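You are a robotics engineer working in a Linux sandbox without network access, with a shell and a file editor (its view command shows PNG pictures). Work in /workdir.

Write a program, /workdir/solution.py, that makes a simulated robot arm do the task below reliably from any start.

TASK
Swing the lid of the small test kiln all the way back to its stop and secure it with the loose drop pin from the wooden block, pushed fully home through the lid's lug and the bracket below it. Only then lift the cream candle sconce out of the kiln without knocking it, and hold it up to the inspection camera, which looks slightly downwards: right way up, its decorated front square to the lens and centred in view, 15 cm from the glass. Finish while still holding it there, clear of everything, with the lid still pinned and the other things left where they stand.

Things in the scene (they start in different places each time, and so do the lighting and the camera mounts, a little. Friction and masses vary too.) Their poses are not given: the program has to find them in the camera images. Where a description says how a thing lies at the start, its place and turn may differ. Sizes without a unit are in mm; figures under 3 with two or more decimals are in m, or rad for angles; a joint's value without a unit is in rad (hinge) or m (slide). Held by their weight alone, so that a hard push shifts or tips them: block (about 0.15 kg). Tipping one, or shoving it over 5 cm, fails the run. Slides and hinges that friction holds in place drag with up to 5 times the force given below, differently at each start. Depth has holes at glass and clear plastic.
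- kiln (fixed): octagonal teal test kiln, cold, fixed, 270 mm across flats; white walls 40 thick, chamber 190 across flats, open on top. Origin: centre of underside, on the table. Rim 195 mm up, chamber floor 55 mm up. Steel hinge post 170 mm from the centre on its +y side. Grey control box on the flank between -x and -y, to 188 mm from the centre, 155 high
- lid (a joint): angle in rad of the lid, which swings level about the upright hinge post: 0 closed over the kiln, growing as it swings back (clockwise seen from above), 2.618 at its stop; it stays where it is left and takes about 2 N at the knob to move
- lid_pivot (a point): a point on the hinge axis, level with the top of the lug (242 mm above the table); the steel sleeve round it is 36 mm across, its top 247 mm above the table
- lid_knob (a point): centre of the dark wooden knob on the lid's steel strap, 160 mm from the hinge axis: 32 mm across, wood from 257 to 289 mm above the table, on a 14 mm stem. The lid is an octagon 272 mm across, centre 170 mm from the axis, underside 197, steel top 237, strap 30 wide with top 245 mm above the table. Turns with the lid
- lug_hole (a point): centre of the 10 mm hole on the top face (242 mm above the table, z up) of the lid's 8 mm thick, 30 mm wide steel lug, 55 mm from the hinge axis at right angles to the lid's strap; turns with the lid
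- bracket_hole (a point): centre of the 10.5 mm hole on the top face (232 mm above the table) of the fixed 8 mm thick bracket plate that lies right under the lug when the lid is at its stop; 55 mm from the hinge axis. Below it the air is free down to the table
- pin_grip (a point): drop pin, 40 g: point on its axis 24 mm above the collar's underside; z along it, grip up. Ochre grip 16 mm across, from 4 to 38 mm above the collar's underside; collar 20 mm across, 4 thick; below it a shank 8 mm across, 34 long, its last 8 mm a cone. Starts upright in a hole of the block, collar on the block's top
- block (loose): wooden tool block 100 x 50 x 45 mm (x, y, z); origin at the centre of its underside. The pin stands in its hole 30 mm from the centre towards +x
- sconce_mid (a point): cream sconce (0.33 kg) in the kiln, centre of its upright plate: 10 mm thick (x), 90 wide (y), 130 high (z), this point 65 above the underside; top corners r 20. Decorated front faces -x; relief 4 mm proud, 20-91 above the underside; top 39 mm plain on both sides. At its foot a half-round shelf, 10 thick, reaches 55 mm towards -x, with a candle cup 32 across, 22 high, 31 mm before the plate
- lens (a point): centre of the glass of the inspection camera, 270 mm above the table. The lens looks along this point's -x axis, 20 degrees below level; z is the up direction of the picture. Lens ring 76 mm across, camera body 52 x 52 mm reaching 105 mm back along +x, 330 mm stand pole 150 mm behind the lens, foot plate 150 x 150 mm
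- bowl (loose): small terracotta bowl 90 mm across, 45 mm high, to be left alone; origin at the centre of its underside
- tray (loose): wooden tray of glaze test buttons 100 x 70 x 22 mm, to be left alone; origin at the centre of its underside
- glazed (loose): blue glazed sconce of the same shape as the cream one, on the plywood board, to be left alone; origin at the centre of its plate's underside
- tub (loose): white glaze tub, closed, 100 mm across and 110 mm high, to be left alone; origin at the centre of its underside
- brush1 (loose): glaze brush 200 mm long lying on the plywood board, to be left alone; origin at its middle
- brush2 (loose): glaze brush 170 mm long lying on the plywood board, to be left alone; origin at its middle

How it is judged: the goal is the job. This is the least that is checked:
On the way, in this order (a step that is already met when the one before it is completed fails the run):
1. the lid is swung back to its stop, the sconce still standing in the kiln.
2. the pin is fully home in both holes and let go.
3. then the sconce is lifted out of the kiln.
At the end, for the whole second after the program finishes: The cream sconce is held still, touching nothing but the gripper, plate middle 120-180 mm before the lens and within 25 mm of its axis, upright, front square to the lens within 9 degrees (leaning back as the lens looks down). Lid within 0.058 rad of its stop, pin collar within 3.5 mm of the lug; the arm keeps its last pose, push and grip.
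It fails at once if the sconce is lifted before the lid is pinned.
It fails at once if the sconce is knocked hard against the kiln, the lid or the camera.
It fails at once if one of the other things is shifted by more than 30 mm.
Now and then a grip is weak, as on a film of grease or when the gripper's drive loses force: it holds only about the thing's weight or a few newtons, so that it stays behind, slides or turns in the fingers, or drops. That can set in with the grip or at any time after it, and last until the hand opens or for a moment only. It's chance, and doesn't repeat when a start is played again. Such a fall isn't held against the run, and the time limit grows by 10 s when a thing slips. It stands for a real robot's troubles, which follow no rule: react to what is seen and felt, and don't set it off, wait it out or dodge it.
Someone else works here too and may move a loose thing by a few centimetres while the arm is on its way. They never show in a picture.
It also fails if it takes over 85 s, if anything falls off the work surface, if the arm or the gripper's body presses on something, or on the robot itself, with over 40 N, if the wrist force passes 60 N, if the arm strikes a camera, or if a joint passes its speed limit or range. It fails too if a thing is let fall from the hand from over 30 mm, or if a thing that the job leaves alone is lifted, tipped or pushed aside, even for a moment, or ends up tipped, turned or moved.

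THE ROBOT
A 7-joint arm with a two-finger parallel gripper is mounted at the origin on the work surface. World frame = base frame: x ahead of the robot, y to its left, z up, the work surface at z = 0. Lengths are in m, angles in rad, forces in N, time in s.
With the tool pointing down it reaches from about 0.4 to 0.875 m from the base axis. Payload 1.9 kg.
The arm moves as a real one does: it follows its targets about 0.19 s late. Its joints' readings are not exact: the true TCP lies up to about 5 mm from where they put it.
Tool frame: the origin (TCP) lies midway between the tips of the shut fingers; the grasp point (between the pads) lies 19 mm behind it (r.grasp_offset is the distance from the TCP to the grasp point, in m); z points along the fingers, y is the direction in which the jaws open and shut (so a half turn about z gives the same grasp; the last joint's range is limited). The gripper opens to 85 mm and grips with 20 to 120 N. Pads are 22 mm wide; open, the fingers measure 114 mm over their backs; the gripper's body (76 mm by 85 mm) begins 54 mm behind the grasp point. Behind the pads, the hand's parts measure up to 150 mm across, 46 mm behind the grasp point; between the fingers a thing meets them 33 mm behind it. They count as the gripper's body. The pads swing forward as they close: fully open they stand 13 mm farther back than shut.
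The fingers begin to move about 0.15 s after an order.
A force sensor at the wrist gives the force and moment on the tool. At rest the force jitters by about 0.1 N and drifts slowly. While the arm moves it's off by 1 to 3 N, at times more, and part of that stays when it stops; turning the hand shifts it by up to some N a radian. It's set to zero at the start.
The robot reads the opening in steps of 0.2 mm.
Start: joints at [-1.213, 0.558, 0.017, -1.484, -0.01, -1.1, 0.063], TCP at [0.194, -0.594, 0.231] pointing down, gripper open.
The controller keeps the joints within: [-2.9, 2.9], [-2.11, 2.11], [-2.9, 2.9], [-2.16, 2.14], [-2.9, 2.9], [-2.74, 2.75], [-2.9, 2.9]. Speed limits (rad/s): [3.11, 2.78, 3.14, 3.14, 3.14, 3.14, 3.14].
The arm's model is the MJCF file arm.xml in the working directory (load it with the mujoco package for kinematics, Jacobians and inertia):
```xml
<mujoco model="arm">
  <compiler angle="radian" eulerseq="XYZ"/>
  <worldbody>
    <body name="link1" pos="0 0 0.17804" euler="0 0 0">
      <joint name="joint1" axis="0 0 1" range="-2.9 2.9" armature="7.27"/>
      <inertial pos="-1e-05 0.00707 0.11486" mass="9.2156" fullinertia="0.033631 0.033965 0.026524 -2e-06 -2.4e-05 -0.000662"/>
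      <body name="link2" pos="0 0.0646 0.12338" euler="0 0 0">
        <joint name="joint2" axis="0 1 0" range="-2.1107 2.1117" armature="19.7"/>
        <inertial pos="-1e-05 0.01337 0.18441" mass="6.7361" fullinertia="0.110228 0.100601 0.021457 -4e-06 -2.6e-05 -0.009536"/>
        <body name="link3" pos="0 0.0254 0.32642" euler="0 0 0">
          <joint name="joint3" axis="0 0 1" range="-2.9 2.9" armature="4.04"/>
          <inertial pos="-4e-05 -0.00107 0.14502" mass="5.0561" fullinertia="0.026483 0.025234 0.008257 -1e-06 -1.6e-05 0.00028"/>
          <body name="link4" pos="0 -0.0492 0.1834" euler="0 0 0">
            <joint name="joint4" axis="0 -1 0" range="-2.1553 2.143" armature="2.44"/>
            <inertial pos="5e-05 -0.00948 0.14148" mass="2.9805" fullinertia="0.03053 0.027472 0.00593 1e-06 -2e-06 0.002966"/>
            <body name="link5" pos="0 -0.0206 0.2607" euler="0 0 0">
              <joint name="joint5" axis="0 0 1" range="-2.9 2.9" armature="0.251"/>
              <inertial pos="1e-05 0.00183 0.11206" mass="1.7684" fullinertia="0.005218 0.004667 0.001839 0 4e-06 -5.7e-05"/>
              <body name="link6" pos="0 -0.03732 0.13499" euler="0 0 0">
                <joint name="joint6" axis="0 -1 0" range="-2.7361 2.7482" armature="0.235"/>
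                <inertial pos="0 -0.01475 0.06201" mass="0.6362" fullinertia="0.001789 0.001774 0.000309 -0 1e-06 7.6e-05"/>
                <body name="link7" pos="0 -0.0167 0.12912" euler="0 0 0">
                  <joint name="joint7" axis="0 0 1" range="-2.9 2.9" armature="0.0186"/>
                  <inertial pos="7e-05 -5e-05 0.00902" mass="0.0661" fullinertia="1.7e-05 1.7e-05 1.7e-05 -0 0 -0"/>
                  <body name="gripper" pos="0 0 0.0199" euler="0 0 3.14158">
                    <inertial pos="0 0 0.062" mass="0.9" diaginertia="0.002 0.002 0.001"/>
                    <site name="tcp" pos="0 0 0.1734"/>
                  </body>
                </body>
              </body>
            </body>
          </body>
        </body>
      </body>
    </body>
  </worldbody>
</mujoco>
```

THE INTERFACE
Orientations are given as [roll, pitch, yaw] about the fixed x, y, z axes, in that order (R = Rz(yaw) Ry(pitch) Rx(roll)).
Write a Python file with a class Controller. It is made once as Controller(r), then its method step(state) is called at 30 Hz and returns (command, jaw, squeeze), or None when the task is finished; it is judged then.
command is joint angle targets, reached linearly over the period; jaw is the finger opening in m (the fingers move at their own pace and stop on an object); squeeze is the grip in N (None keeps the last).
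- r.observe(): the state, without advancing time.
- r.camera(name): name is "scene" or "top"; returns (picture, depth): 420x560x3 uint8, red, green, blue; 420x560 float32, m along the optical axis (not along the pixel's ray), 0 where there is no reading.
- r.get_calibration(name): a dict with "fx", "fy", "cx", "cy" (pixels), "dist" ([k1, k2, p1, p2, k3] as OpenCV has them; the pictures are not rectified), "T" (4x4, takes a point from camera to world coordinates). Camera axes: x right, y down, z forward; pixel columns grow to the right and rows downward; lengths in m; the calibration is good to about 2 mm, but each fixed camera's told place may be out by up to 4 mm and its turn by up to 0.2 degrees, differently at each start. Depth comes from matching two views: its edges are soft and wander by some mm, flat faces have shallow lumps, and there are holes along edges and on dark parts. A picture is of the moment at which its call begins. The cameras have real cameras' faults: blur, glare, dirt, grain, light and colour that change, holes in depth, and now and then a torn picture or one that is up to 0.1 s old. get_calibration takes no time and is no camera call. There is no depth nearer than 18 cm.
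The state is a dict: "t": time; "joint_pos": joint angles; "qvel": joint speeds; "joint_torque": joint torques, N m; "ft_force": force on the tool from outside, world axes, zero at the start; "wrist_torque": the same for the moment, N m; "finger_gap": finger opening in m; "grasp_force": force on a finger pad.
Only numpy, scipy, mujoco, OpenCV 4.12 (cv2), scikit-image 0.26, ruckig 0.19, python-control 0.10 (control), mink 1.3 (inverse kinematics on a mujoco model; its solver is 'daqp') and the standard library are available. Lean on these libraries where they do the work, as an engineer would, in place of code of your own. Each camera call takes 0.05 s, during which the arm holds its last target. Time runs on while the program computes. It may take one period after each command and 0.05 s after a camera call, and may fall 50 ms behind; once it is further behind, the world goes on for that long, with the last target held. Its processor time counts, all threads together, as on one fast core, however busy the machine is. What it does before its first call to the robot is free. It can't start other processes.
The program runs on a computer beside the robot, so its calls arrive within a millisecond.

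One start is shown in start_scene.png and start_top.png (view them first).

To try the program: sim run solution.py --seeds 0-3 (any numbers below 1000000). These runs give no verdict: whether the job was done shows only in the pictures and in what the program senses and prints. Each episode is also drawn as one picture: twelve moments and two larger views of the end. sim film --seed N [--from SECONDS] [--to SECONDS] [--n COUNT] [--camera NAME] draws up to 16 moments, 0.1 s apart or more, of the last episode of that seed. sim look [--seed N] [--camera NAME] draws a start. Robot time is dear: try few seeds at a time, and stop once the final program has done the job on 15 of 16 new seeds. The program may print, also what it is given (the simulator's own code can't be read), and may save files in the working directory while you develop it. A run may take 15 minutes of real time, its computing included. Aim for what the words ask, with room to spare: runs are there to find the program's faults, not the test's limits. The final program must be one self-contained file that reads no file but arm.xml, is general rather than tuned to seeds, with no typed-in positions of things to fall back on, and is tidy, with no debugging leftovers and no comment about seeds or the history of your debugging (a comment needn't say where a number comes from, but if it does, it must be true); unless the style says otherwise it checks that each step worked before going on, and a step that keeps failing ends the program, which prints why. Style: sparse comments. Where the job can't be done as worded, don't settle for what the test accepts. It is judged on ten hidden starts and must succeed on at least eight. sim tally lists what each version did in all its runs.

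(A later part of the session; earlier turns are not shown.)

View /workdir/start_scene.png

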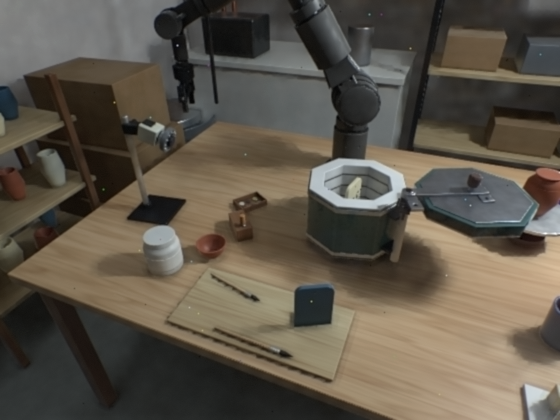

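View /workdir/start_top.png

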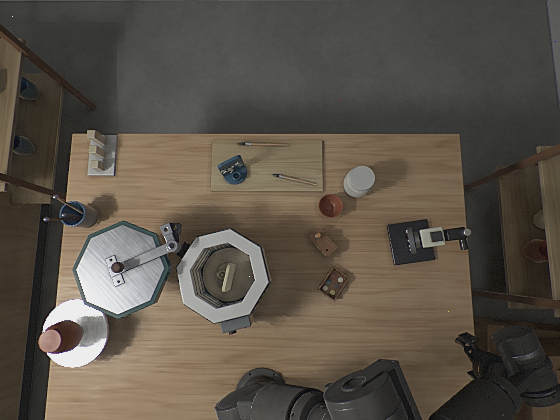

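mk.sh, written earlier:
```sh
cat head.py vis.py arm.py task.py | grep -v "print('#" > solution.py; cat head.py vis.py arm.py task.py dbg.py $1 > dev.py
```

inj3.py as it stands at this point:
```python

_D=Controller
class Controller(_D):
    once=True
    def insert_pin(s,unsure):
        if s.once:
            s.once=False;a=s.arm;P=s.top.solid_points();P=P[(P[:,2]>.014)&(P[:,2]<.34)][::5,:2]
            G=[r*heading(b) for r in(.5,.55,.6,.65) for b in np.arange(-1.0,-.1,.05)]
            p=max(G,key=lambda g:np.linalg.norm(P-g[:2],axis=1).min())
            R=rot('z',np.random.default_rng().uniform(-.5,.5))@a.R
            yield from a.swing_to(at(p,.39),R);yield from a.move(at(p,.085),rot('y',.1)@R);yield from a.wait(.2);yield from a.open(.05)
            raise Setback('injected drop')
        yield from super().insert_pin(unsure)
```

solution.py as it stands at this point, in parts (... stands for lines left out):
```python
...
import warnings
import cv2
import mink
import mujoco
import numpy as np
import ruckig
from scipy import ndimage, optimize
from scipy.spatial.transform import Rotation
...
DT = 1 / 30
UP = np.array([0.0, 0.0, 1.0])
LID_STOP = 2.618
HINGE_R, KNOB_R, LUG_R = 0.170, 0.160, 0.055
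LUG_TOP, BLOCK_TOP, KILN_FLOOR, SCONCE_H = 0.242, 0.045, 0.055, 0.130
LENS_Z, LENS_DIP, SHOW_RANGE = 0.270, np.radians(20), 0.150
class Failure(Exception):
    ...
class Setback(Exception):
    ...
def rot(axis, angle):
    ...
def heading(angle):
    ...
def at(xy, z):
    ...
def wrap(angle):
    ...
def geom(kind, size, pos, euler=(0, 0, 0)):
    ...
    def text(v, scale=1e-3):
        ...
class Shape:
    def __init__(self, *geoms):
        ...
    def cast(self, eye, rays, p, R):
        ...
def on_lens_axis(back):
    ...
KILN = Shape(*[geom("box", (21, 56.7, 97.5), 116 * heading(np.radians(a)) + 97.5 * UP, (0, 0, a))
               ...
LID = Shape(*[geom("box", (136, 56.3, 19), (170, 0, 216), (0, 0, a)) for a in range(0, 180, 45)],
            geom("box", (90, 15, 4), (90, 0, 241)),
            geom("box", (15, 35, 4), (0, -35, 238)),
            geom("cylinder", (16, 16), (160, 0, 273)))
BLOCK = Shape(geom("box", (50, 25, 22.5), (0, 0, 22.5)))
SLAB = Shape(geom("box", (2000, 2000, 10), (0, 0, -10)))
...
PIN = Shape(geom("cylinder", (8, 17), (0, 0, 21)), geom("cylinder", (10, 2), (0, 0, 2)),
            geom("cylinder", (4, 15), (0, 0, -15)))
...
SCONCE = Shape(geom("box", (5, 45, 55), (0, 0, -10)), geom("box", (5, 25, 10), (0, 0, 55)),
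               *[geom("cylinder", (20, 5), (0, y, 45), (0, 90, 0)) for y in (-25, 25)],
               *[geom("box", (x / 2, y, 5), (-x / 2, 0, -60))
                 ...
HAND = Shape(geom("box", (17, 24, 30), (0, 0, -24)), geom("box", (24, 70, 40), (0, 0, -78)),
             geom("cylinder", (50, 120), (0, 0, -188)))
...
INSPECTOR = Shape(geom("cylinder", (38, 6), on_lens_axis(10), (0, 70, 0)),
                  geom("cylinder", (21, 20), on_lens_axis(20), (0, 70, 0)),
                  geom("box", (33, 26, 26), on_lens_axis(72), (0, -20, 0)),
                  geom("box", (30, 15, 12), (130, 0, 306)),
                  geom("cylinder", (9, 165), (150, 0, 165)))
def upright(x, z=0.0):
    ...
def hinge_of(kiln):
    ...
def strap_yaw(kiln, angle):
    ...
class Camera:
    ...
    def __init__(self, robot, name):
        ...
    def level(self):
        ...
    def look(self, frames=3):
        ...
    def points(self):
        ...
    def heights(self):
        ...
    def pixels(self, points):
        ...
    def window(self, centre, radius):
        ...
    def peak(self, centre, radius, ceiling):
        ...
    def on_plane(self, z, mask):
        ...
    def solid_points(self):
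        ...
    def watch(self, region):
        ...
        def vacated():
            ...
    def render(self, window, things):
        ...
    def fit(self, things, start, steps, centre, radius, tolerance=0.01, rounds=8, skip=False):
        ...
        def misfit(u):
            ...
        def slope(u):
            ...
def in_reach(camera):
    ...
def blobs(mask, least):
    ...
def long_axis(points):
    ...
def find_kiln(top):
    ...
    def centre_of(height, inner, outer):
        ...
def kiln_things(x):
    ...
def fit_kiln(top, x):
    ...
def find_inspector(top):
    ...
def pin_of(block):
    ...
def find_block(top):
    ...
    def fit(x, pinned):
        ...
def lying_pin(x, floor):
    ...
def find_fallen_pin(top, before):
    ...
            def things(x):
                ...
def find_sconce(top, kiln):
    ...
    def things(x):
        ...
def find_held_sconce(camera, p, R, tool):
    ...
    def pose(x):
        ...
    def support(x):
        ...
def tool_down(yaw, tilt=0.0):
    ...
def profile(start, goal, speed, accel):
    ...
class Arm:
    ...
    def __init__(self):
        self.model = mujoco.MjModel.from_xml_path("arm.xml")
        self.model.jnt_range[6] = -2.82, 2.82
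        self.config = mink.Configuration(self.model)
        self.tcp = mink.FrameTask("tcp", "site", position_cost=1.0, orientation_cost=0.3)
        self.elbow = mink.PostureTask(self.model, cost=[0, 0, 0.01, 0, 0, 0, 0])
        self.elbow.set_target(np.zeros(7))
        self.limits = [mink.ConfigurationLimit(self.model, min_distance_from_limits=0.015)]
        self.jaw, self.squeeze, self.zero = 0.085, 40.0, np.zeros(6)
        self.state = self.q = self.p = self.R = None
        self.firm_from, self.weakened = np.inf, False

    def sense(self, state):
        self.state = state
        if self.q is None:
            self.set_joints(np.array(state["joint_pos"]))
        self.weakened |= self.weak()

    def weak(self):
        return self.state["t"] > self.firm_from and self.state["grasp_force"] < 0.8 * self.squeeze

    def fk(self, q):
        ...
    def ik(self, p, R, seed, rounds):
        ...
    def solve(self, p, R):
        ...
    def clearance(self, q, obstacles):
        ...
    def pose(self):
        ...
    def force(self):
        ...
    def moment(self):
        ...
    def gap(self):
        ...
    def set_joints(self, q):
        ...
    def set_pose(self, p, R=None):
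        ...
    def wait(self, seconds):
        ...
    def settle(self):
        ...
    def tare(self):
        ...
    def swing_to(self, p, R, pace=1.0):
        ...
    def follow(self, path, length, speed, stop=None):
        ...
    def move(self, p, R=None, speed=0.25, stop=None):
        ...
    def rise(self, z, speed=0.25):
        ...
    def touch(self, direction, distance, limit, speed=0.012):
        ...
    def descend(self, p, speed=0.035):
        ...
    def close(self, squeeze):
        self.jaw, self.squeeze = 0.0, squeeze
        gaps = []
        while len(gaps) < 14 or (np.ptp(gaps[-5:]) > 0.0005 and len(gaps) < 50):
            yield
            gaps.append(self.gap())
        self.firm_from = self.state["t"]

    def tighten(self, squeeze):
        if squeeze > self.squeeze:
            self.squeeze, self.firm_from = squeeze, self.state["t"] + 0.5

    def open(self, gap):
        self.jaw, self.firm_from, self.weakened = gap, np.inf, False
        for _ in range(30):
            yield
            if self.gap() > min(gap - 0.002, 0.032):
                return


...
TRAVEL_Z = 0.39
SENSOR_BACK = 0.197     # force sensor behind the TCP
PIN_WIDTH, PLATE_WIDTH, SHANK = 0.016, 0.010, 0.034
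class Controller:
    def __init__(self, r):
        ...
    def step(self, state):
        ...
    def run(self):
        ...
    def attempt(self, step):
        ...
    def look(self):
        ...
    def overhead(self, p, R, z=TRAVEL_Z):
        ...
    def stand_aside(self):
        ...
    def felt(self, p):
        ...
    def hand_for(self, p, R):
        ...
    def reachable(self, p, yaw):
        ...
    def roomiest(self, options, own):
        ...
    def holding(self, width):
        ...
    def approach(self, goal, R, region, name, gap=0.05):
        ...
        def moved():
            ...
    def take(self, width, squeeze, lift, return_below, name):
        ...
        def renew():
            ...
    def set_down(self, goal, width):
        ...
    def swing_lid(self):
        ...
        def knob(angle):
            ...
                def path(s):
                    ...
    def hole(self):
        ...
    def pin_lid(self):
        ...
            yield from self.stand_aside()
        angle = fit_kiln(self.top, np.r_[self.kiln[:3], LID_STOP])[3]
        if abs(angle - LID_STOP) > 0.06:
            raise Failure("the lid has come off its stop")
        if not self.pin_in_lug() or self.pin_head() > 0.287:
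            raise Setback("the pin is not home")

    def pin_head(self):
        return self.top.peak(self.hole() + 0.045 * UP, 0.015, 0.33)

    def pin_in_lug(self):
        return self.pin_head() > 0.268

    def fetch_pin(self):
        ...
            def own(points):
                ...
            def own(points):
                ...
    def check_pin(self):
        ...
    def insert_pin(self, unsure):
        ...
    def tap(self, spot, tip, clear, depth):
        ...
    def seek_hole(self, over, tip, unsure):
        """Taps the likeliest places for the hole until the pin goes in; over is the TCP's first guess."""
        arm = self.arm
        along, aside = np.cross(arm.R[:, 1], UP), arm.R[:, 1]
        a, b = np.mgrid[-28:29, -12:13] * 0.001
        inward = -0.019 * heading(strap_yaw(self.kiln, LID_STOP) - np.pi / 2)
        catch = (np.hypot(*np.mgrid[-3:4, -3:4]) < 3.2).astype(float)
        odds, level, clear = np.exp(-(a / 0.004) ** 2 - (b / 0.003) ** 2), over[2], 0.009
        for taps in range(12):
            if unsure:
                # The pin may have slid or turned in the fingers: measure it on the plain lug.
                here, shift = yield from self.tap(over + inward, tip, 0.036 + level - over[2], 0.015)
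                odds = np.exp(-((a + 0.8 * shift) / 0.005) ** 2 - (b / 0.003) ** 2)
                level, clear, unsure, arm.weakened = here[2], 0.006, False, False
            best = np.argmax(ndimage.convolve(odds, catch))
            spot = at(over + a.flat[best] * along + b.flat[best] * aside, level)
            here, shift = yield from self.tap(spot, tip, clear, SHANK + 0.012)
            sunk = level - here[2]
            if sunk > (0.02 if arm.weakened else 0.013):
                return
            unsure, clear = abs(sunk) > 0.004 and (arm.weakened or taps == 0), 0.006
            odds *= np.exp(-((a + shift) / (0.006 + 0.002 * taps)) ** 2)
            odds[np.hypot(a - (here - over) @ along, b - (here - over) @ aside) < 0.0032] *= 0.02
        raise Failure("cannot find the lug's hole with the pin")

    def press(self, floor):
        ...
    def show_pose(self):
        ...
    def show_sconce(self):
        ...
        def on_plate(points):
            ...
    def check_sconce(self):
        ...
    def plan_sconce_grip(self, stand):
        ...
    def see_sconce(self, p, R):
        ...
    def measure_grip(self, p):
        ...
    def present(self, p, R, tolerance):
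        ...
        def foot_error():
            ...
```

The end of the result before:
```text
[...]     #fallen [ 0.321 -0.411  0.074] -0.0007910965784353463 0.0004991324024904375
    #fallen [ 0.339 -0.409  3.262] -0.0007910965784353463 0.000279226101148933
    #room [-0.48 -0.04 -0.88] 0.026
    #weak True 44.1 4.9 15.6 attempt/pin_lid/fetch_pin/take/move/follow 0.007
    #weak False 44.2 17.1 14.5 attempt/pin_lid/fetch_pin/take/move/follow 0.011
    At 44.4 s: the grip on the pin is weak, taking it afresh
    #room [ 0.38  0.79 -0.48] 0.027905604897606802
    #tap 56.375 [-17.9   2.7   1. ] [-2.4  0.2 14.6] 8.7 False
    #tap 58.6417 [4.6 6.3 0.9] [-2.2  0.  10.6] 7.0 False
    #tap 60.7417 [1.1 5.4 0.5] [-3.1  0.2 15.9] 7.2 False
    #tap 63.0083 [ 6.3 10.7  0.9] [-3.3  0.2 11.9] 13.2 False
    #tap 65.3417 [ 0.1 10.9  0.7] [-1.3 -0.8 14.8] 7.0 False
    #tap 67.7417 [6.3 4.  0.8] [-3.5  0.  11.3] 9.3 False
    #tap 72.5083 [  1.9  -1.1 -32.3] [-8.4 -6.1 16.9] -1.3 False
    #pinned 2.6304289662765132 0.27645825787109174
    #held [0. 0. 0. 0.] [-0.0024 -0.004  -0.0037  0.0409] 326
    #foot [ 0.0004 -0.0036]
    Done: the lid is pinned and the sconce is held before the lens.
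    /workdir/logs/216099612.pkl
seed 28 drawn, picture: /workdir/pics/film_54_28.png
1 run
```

```bash
cd /workdir; python - <<'E'
def rep(a,b):
    global s
    assert a in s,a
    s=s.replace(a,b)
s=open('arm.py').read()
rep("self.firm_from, self.weakened = np.inf, False\n\n","self.firm, self.squeezed_at, self.weakened = 0.0, 0.0, False\n\n")
rep('''        self.weakened |= self.weak()
''','''        if self.firm and state["t"] > self.squeezed_at + 0.35:
            self.firm = self.squeeze
        self.weakened |= self.weak()
''')
rep('''return self.state["t"] > self.firm_from and self.state["grasp_force"] < 0.8 * self.squeeze''','''return self.firm > 0 and self.state["grasp_force"] < 0.8 * self.firm''')
rep('''        self.firm_from = self.state["t"]
''','''        self.firm = squeeze
''')
rep('''        if squeeze > self.squeeze:
            self.squeeze, self.firm_from = squeeze, self.state["t"] + 0.5
''','''        self.squeeze, self.squeezed_at = squeeze, self.state["t"]
''')
rep("self.jaw, self.firm_from, self.weakened = gap, np.inf, False","self.jaw, self.firm, self.weakened = gap, 0.0, False")
open('arm.py','w').write(s)
s=open('task.py').read()
rep('''        odds, level, clear = np.exp(-(a / 0.004) ** 2 - (b / 0.003) ** 2), over[2], 0.009
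''','''        lean = np.hypot(*arm.R[:2, 2])

        def prior(spread):
            return np.exp(-(a / spread) ** 2 - (b / (0.003 + 0.002 * lean)) ** 2)

        def evidence(shift):
            return np.exp(-((a + shift) / (0.005 + 0.013 * lean)) ** 2)

        odds, level, clear = prior(0.0045), over[2], 0.009
''')
rep('''                here, shift = yield from self.tap(over + inward, tip, 0.036 + level - over[2], 0.015)
                odds = np.exp(-((a + 0.8 * shift) / 0.005) ** 2 - (b / 0.003) ** 2)
''','''                here, shift = yield from self.tap(over + inward, tip, 0.036 + max(level - over[2], 0), 0.015)
                odds = prior(0.014 if arm.weakened else 0.007) * evidence(shift)
''')
rep('''            odds *= np.exp(-((a + shift) / (0.006 + 0.002 * taps)) ** 2)
''','''            if taps == 0:
                odds *= np.sqrt(evidence(shift))
''')
open('task.py','w').write(s)
E
sed -i 's/\[2\]>.2 and/[2]>.19 and/' inj4.py; python - <<'E'
s=open('/workdir/inj4.py').read()
s=s[:s.index("    def pin_head")]+s[s.index("    def step"):s.index("    def take")]+'''    def insert_pin(s,unsure):
        p,R=s.hand;s.hand=(p+.005*R[:,0],R)
        yield from super().insert_pin(unsure)
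'''
open('/workdir/inj6.py','w').write(s)
E
sh mk.sh inj6.py; sim run dev.py --seeds 33-34 | grep -v '#offset\|printed\|#room'; cat solution.py | sed -n '/the job/,$p'; python -m pyflakes solution.py; awk 'length>120' solution.py
```

```text
seed 33: ran (59.93 s, 0.69 s of it while the program computed)
  peaks (forces smoothed over 0.04 s; joint_speed as a share of its limit): {'wrist_N': 30.24, 'joint_speed': 0.61}
    #tap 30.5083 [ 0.2  0.6 -0.6] [-2.  -1.  15.6] -2.3 False
    #tap 34.775 [ -1.3   4.5 -33.6] [-4.   0.5 20.5] -8.5 False
    #pinned 2.6227418476483733 0.2805602700820323
    At 46.1 s: the grip on the sconce is weak, taking it afresh
    #weak True 46.1 10.0 9.2 attempt/show_sconce/take/set_down/move/follow 0.201
    #weak False 46.1 62.6 9.2 attempt/show_sconce/take/set_down/move/follow 0.207
    #held [0. 0. 0. 0.] [-0.0028  0.0006 -0.0008 -0.0019] 379
    #foot [ 0.0004 -0.0008]
    Done: the lid is pinned and the sconce is held before the lens.
    /workdir/logs/216198283.pkl
seed 34: ran (57.58 s, 0.81 s of it while the program computed)
  peaks (forces smoothed over 0.04 s; joint_speed as a share of its limit): {'wrist_N': 33.95, 'joint_speed': 0.61}
    #tap 29.85 [ 0.4  0.4 -0.7] [-2.3 -0.2 15.9] -6.1 False
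    #tap 34.1167 [ -0.7   4.9 -33.5] [-5.9 -1.5 21.8] -4.3 False
    #pinned 2.6003976055789613 0.27785795170169736
    At 44.9 s: the grip on the sconce is weak, taking it afresh
    #weak True 44.9 10.0 9.2 attempt/show_sconce/take/set_down/move/follow 0.201
    #weak False 45.0 62.6 9.2 attempt/show_sconce/take/set_down/move/follow 0.206
    #held [0. 0. 0. 0.] [-0.003  -0.0032  0.0019 -0.0174] 290
    #foot [-0.005   0.0019]
    Done: the lid is pinned and the sconce is held before the lens.
    /workdir/logs/216194888.pkl
seed 33 drawn, picture: /workdir/pics/film_56_33.png
seed 34 drawn, picture: /workdir/pics/film_56_34.png
2 run
# ---------------------------------------------------------------- the job

TRAVEL_Z = 0.39
SENSOR_BACK = 0.197     # force sensor behind the TCP
PIN_WIDTH, PLATE_WIDTH, SHANK = 0.016, 0.010, 0.034


class Controller:
    def __init__(self, r):
        self.arm = Arm()
        self.pad = r.grasp_offset
        self.top, self.side = Camera(r, "top"), Camera(r, "scene")
        self.arm.sense(r.observe())
        self.kiln = self.lens = self.tall = self.before = None
        self.offset = np.zeros(3)   # where the arm feels the knob, less where the top camera sees it
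        self.hand = None            # tool pose in the frame of the thing held
        self.opening, self.pin_placed = 0.05, False
        self.job = self.run()

    def step(self, state):
        self.arm.sense(state)
        try:
            next(self.job)
        except StopIteration:
            return None
        except Failure as reason:
            print(f"Stopped at {state['t']:.1f} s: {reason}")
            return None
        return self.arm.q, self.arm.jaw, self.arm.squeeze

    def run(self):
        self.top.look(5)
        self.kiln, self.lens = find_kiln(self.top), find_inspector(self.top)
        points = self.top.solid_points()
        self.tall = points[(points[:, 2] > 0.12) & (points[:, 2] < 0.35) & (points[:, 0] > 0.3)]
        yield from self.swing_lid()
        yield from self.look()
        self.before = self.top.depth
        yield from self.attempt(self.pin_lid)
        yield from self.attempt(self.show_sconce)
        print("Done: the lid is pinned and the sconce is held before the lens.")

    def attempt(self, step):
        for _ in range(4):
            try:
                return (yield from step())
            except Setback as setback:
                reason = setback
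            print(f"At {self.arm.state['t']:.1f} s: {reason}")
            yield from self.arm.open(self.opening)
            yield from self.stand_aside()
        raise Failure(reason)

    def look(self):
        yield from self.arm.settle()
        self.top.look(5)
        self.side.look()

    def overhead(self, p, R, z=TRAVEL_Z):
        """The place at height z from which the hand comes in, along its lean, to p."""
        lean = at(R[:, 2], 0) / R[2, 2] * max(z - p[2], 0)
        return at(p + lean / max(1, np.linalg.norm(lean) / 0.13), max(z, p[2]))

    def stand_aside(self):
        """Takes the arm out of the cameras' view of the kiln and the block, and looks."""
        arm = self.arm
        yield from arm.move(self.overhead(arm.p, arm.R))
        bearing = np.arctan2(self.kiln[1], self.kiln[0]) + 0.6
        yield from arm.swing_to(0.55 * heading(bearing) + TRAVEL_Z * UP,
                                tool_down(bearing - np.clip(arm.q[6], -2, 2)))
        yield from self.look()

    def felt(self, p):
        """Where the arm finds a seen point. The arm's share of the offset turns with its base."""
        knob = hinge_of(self.kiln) + KNOB_R * heading(strap_yaw(self.kiln, LID_STOP))
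        return p + rot("z", 0.7 * (np.arctan2(p[1], p[0]) - np.arctan2(knob[1], knob[0]))) @ self.offset

    def hand_for(self, p, R):
        """The tool pose that puts the thing in the hand at p, R."""
        return self.felt(p) + R @ self.hand[0], R @ self.hand[1]

    def reachable(self, p, yaw):
        """Of the two like ways to hold the hand, the one that suits the last joint."""
        options = [(R, self.arm.solve(p, R)) for R in (tool_down(yaw), tool_down(yaw + np.pi))]
        options = [(abs(q[6]), R) for R, q in options if q is not None]
        if not options:
            raise Failure(f"cannot reach {np.round(p, 3)}")
        return min(options, key=lambda o: o[0])[1]

    def roomiest(self, options, own):
        """Of (cost, p, R) tool poses, the one in reach that best clears all but the points in own()."""
        points = self.top.solid_points()
        points = np.vstack([points[(points[:, 2] > 0.014) & (points[:, 2] < 0.3)], self.tall])
        points = points[(np.linalg.norm((points - options[0][1])[:, :2], axis=1) < 0.35) & ~own(points)]
        points = np.vstack([points[::3], np.zeros(3)])
        best, best_score = None, -np.inf
        for cost, p, R in sorted(options, key=lambda o: o[0]):
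            if 0.03 - cost <= best_score:
                break
            q = self.arm.solve(p, R)
            if q is None or abs(q[6]) > 2.7 or not 0.2 < abs(q[5]) < 2.2:
                continue
            room = min(self.arm.clearance(q, points), 0.03)
            if room > 0 and room - cost > best_score and self.arm.solve(self.overhead(p, R), R) is not None:
                best, best_score = (p, R), room - cost
        return best

    def holding(self, width):
        return self.arm.gap() > 0.6 * width

    def approach(self, goal, R, region, name, gap=0.05):
        """Brings the open hand to goal, unless the thing in region(points) is moved meanwhile."""
        arm = self.arm
        tests = [camera.watch(region) for camera in (self.top, self.side)]

        def moved():
            return max(vacated() for vacated in tests) > 14

        arm.jaw = self.opening = gap
        start = self.overhead(goal, R)
        yield from arm.swing_to(start, R)
        yield from arm.move(goal + (start - goal) * 0.048 / (start - goal)[2])
        yield from arm.tare()
        if moved() or not (yield from arm.descend(goal)) or moved():
            raise Setback(f"the {name} is not where it was")

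    def take(self, width, squeeze, lift, return_below, name):
        """Grips and lifts. A grip that weakens below a height of return_below is set down and renewed."""
        arm, goal = self.arm, self.arm.p

        def renew():
            return arm.weakened and arm.pose()[0][2] - goal[2] < return_below

        for tries_left in (2, 1, 0):
            # Pads press down as they squeeze, so the full squeeze comes only once the thing is lifted.
            yield from arm.close(20)
            if not 0.6 * width < arm.gap() < width + 0.0025:
                raise Setback(f"the fingers have missed the {name}")
            yield from arm.move(goal + 0.012 * UP, speed=0.025)
            arm.tighten(squeeze)
            lifted = yield from arm.move(goal + lift * UP, speed=min(1.2 * lift, 0.18),
                                         stop=renew if tries_left else None)
            if not self.holding(width):
                raise Setback(f"the {name} has slipped out of the fingers")
            if lifted:
                return
            print(f"At {arm.state['t']:.1f} s: the grip on the {name} is weak, taking it afresh")
            held = yield from self.set_down(goal, width)
            if not (held and (yield from arm.descend(goal))):
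                raise Setback(f"the {name} has slipped out of the fingers")

    def set_down(self, goal, width):
        """Lowers the thing, which may have slid down in the fingers, and lets go; False if it was lost."""
        arm = self.arm
        yield from arm.move(at(goal, min(arm.p[2], goal[2] + 0.035)), speed=0.15)
        yield from arm.tare()
        yield from arm.touch(-UP, arm.p[2] - goal[2] + 0.002, 2.5)
        held = self.holding(width)
        yield from arm.open(self.opening)
        yield from arm.tare()
        return held

    # ---- lid

    def swing_lid(self):
        """Pushes the knob round with one pad, then feels where it has come to rest."""
        arm, hinge, cage = self.arm, hinge_of(self.kiln), 0.062
        play = cage / 2 - 0.016

        def knob(angle):
            return hinge + KNOB_R * heading(strap_yaw(self.kiln, angle)) + 0.252 * UP

        radial = heading(strap_yaw(self.kiln, LID_STOP))
        onward = np.cross(radial, UP)
        for _ in range(3):
            start = self.kiln[3]
            arm.jaw = cage
            yield from arm.rise(TRAVEL_Z)
            R = self.reachable(knob(start), strap_yaw(self.kiln, start))
            yield from arm.swing_to(at(knob(start), TRAVEL_Z), R)
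            yield from arm.move(at(knob(start), 0.295))
            yield from arm.tare()
            if (yield from arm.descend(knob(start), 0.05)):
                def path(s):
                    angle = start + s * sweep
                    ahead = np.cross(heading(strap_yaw(self.kiln, angle)), UP)
                    lead = play * min(1.0, s * sweep * KNOB_R / 0.02)
                    return knob(angle) + lead * ahead, rot("z", start - angle) @ R

                sweep = max(LID_STOP - 0.06 - start, 0.001)
                yield from arm.follow(path, sweep * KNOB_R, 0.05, lambda: np.linalg.norm(arm.force()) > 24)
                felt = yield from arm.touch(onward, 0.04, 15)
                if felt is not None:
                    along = (felt - knob(LID_STOP)) @ onward - (arm.gap() / 2 - 0.016)
                    if abs(along) < 0.014:
                        break
            yield from self.stand_aside()
            self.kiln[3] = find_kiln(self.top)[3]
        else:
            raise Failure("the lid does not reach its stop")
        centre = knob(LID_STOP) + along * onward
        yield from arm.move(centre)
        yield from arm.move(centre, rot("z", np.copysign(np.pi / 2, arm.q[6])) @ arm.R, speed=0.3)
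        yield from arm.tare()
        felt = yield from arm.touch(radial, 0.032, 4, speed=0.016)
        if felt is None:
            raise Failure("cannot feel the lid's knob")
        across = (felt - centre) @ radial - (arm.gap() / 2 - 0.016)
        self.offset = along * onward + across * radial
        yield from arm.move(centre + across * radial)
        yield from arm.rise(TRAVEL_Z)

    def hole(self):
        return hinge_of(self.kiln) + LUG_R * heading(strap_yaw(self.kiln, LID_STOP) - np.pi / 2) + LUG_TOP * UP

    # ---- pin

    def pin_lid(self):
        arm = self.arm
        if not (self.pin_placed and self.pin_in_lug()):
            stood = yield from self.fetch_pin()
            yield from self.insert_pin(unsure=not stood)
            self.pin_placed = True
            yield from self.stand_aside()
        if self.pin_in_lug() and self.pin_head() > 0.287:
            arm.jaw = 0.0
            head = self.felt(self.hole()) + 0.038 * UP
            R = self.reachable(head, 0.0)
            yield from arm.swing_to(at(head, TRAVEL_Z), R)
            yield from arm.move(head + 0.04 * UP)
            yield from arm.tare()
            yield from self.press(head[2] - 0.008)
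            yield from self.stand_aside()
        angle = fit_kiln(self.top, np.r_[self.kiln[:3], LID_STOP])[3]
        if abs(angle - LID_STOP) > 0.06:
            raise Failure("the lid has come off its stop")
        if not self.pin_in_lug() or self.pin_head() > 0.287:
            raise Setback("the pin is not home")

    def pin_head(self):
        return self.top.peak(self.hole() + 0.045 * UP, 0.015, 0.33)

    def pin_in_lug(self):
        return self.pin_head() > 0.268

    def fetch_pin(self):
        """Picks the pin up from the block, or from where it has fallen; returns whether it stood."""
        arm = self.arm
        block, standing = find_block(self.top) or (None, False)
        if standing:
            p, frame = pin_of(block), np.eye(3)

            def own(points):
                local = (points - at(block, 0.05)) @ rot("z", block[2])
                return (np.abs(local) < (0.06, 0.035, 0.037)).all(-1)

            options = []
            for tilt, flip in ((0, 0), (0.2, 0), (0.2, np.pi), (0.4, 0), (0.4, np.pi)):
                for turn in np.arange(12) * np.pi / 6:
                    R = tool_down(block[2] + turn, tilt) @ rot("z", flip)
                    # Jaws along the block suit it best: a nudge that way cannot tip it.
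                    cost = 0.03 * tilt + 0.003 * abs(np.cos(turn)) + 0.001 * (1 - R[0, 0])
                    options.append((cost, p + 0.030 * UP + self.pad * R[:, 2], R))
        else:
            fallen = find_fallen_pin(self.top, self.before)
            if fallen is None:
                raise Setback("cannot see the pin")
            p, frame = fallen

            def own(points):
                return (np.abs((points - p) @ frame) < (0.02, 0.016, 0.045)).all(-1)

            # Leaning towards the pin's head lets the hand stand the pin up afterwards.
            yaw = np.arctan2(frame[1, 2], frame[0, 2])
            options = [(0.02 * (0.7 - tilt) + 0.001 * flip, p + 0.017 * frame[:, 2] + (0.011 * np.sin(tilt) - 0.006) * UP,
                        tool_down(yaw, tilt) @ rot("z", flip)) for tilt in (0.7, 0.5, 0.3, 0.1) for flip in (0, np.pi)]
        choice = self.roomiest(options, own)
        if choice is None:
            raise Setback("no room for the hand to grasp the pin")
        self.hand = frame.T @ (choice[0] - p), frame.T @ choice[1]
        goal, R = self.hand_for(p, frame)
        if standing:
            yield from self.approach(goal, R, own, "block")
        else:
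            yield from self.approach(goal + 0.008 * UP, R, own, "pin", 0.036)
            floor = yield from arm.touch(-UP, 0.022, 2.5)
            yield from arm.move(goal if floor is None else at(goal, floor[2] + 0.005))
            yield from arm.settle()
        yield from self.take(PIN_WIDTH, 40, 0.06, 0.014, "pin")
        yield from arm.move(self.overhead(arm.p, R, TRAVEL_Z + 0.01))
        self.check_pin()
        return standing

    def check_pin(self):
        if not self.holding(PIN_WIDTH):
            raise Setback("the pin has slipped out of the fingers")

    def insert_pin(self, unsure):
        arm, hole = self.arm, self.hole()
        grip = self.hand[1]
        nearest = arm.R @ grip.T
        yaw = np.arctan2(nearest[1, 0] - nearest[0, 1], nearest[0, 0] + nearest[1, 1])
        options = [(0.002 * abs(turn), hole + rot("z", yaw + turn) @ self.hand[0], rot("z", yaw + turn) @ grip)
                   for turn in np.arange(-5, 7) * np.pi / 6]
        choice = self.roomiest(options, lambda points: np.linalg.norm(points - hole, axis=1) < 0.08)
        if choice is None:
            raise Failure("no room for the hand to put the pin in")
        R = choice[1]
        tip = hole - choice[0] - SHANK * UP
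        over = self.felt(hole) - tip
        yield from arm.swing_to(at(over, TRAVEL_Z), R, pace=0.6 if arm.weakened else 1.0)
        self.check_pin()
        yield from self.seek_hole(over, tip, unsure or arm.weakened)
        yield from arm.open(0.04)
        yield from arm.move(arm.p + 0.045 * UP, speed=0.1)

    def tap(self, spot, tip, clear, depth):
        """Presses down from above spot. Returns the TCP there and the tip's felt offset along the pads."""
        arm = self.arm
        if arm.pose()[0][2] < spot[2] + clear - 0.002:
            yield from arm.move(at(arm.pose()[0], spot[2] + clear), speed=0.06)
            yield from arm.wait(0.15)
        yield from arm.move(spot + clear * UP)
        yield from arm.tare()
        self.check_pin()
        force, moment = yield from self.press(spot[2] - depth)
        self.check_pin()
        here = arm.pose()[0]
        error = np.cross(SENSOR_BACK * arm.R[:, 2] + tip + (spot - here)[2] * UP, force) - moment
        shift = np.clip(error @ arm.R[:, 1] / max(force[2], 5), -0.02, 0.02)
        return here, shift

    def seek_hole(self, over, tip, unsure):
        """Taps the likeliest places for the hole until the pin goes in; over is the TCP's first guess."""
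        arm = self.arm
        along, aside = np.cross(arm.R[:, 1], UP), arm.R[:, 1]
        a, b = np.mgrid[-28:29, -12:13] * 0.001
        inward = -0.019 * heading(strap_yaw(self.kiln, LID_STOP) - np.pi / 2)
        catch = (np.hypot(*np.mgrid[-3:4, -3:4]) < 3.2).astype(float)
        lean = np.hypot(*arm.R[:2, 2])

        def prior(spread):
            return np.exp(-(a / spread) ** 2 - (b / (0.003 + 0.002 * lean)) ** 2)

        def evidence(shift):
            return np.exp(-((a + shift) / (0.005 + 0.013 * lean)) ** 2)

        odds, level, clear = prior(0.0045), over[2], 0.009
        for taps in range(12):
            if unsure:
                # The pin may have slid or turned in the fingers: measure it on the plain lug.
                here, shift = yield from self.tap(over + inward, tip, 0.036 + max(level - over[2], 0), 0.015)
                odds = prior(0.014 if arm.weakened else 0.007) * evidence(shift)
                level, clear, unsure, arm.weakened = here[2], 0.006, False, False
            best = np.argmax(ndimage.convolve(odds, catch))
            spot = at(over + a.flat[best] * along + b.flat[best] * aside, level)
            here, shift = yield from self.tap(spot, tip, clear, SHANK + 0.012)
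            sunk = level - here[2]
            if sunk > (0.02 if arm.weakened else 0.013):
                return
            unsure, clear = abs(sunk) > 0.004 and (arm.weakened or taps == 0), 0.006
            if taps == 0:
                odds *= np.sqrt(evidence(shift))
            odds[np.hypot(a - (here - over) @ along, b - (here - over) @ aside) < 0.0032] *= 0.02
        raise Failure("cannot find the lug's hole with the pin")

    def press(self, floor):
        """Lowers the hand, yielding sideways, until it stalls; returns the force and moment there."""
        arm, heights, loads = self.arm, [], []
        while len(heights) < 240:
            force = arm.force()
            sideways = at(force, 0)
            size = np.linalg.norm(sideways)
            velocity = sideways / max(size, 1e-9) * np.clip(size - 1.0, 0, 8) * 0.001
            velocity[2] = -0.015 * np.clip(1 - force[2] / 10, -1, 1)
            arm.set_pose(arm.p + velocity * DT)
            yield
            heights.append(arm.pose()[0][2])
            loads.append(np.r_[arm.force(), arm.moment()])
            stalled = len(heights) > 9 and heights[-9] - heights[-1] < 0.0006 and min(w[2] for w in loads[-9:]) > 6
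            if stalled or heights[-1] < floor:
                break
        return np.split(np.mean(loads[-7:], 0), 2)

    # ---- sconce

    def show_pose(self):
        R = rot("z", self.lens[2]) @ rot("y", -LENS_DIP)
        return at(self.lens, LENS_Z) - SHOW_RANGE * R[:, 0], R @ rot("z", np.pi)

    def show_sconce(self):
        arm = self.arm
        found = find_sconce(self.top, self.kiln)
        if found is None:
            raise Setback("cannot see the sconce standing")
        stand = upright(found, KILN_FLOOR + SCONCE_H / 2)
        self.plan_sconce_grip(stand)

        def on_plate(points):
            local = (points - stand[0]) @ stand[1]
            return (np.abs(local) < (0.014, 0.052, 0.07)).all(-1) & (local[..., 2] > -0.03)

        room = 0.095 - abs((stand[0] - at(self.kiln, 0)) @ stand[1][:, 0])
        yield from self.approach(*self.hand_for(*stand), on_plate, "sconce", np.clip(2 * room - 0.05, 0.022, 0.05))
        yield from self.take(PLATE_WIDTH, 60, 0.2, 0.15, "sconce")
        carry = stand[0][2] + 0.2
        p, R = self.show_pose()
        level = at(p, carry), rot("z", self.lens[2] + np.pi)
        yield from arm.swing_to(*self.hand_for(*level), pace=0.5 if arm.weakened else 0.7)
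        for tries in range(3):
            if (tries or arm.weakened) and not (yield from self.measure_grip(at(p, carry))):
                break
            if (yield from self.present(p, R, 0.02 if tries else 0.014)):
                return
        self.check_sconce()
        yield from arm.move(*self.hand_for(*level), speed=0.12)
        yield from arm.swing_to(*self.hand_for(at(stand[0], carry), stand[1]), pace=0.5)
        yield from self.set_down(self.hand_for(*stand)[0] - 0.008 * UP, PLATE_WIDTH)
        raise Setback("the sconce would not stay still in the fingers")

    def check_sconce(self):
        if not self.holding(PLATE_WIDTH):
            raise Setback("the sconce has slipped out of the fingers")

    def plan_sconce_grip(self, stand):
        """Picks the grip on the plain top of the plate that suits both the pick and the showing."""
        for lean in (0, 0.2, -0.2):
            options = []
            for flip in (0, np.pi):
                grip = tool_down(np.pi / 2, lean) @ rot("z", flip)
                self.hand = 0.049 * UP + self.pad * grip[:, 2], grip
                pick, show = (self.arm.solve(*self.hand_for(*pose)) for pose in (stand, self.show_pose()))
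                if pick is not None and show is not None:
                    options.append((abs(pick[6] - show[6]) + 5 * (abs(pick[2]) + abs(show[2])), self.hand))
            if options:
                self.hand = min(options, key=lambda o: o[0])[1]
                return
        raise Failure("the sconce is out of reach")

    def see_sconce(self, p, R):
        """Where the side camera sees the held sconce that should be at p, R."""
        self.check_sconce()
        return find_held_sconce(self.side.look(5), p, R, (p + R @ self.hand[0], R @ self.hand[1]))

    def measure_grip(self, p):
        """Turns the plate's back to the side camera to see how it has slid and turned in the fingers."""
        arm, sight = self.arm, self.side.eye - p
        facing = np.arctan2(sight[1], sight[0])
        R = rot("z", facing + np.clip(wrap(self.lens[2] + np.pi - facing), -0.4, 0.4))
        self.check_sconce()
        yield from arm.move(*self.hand_for(p, R), speed=0.12)
        yield from arm.settle()
        arm.weakened = False
        seen = self.see_sconce(p, R)
        if seen is None:
            return False
        shift, turn = (seen[0] - p) @ R * (0, 1, 1), R.T @ seen[1]
        self.hand = turn.T @ (self.hand[0] - shift), turn.T @ self.hand[1]
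        return arm.solve(*self.hand_for(*self.show_pose())) is not None

    def present(self, p, R, tolerance):
        """Brings the sconce to p, R; returns whether it is seen to be there and to stay."""
        arm, was_weak = self.arm, self.arm.weak()

        def foot_error():
            # This view may be edge-on, which shows the foot's place well but not the plate's turn.
            seen = self.see_sconce(p, R)
            return np.full(2, np.nan) if seen is None else ((seen[0] - p - 0.06 * (seen[1] - R)[:, 2]) @ R)[1:]

        yield from arm.move(*self.hand_for(p, R), speed=0.12)
        yield from arm.settle()
        error = foot_error()
        yield
        if arm.weakened:
            yield from arm.wait(0.4)
            if not (was_weak and np.linalg.norm(foot_error() - error) < 0.004):
                return False
        return np.linalg.norm(error) < tolerance
solution.py:9:1: 'scipy.optimize' imported but unused
            options = [(0.02 * (0.7 - tilt) + 0.001 * flip, p + 0.017 * frame[:, 2] + (0.011 * np.sin(tilt) - 0.006) * UP,
```

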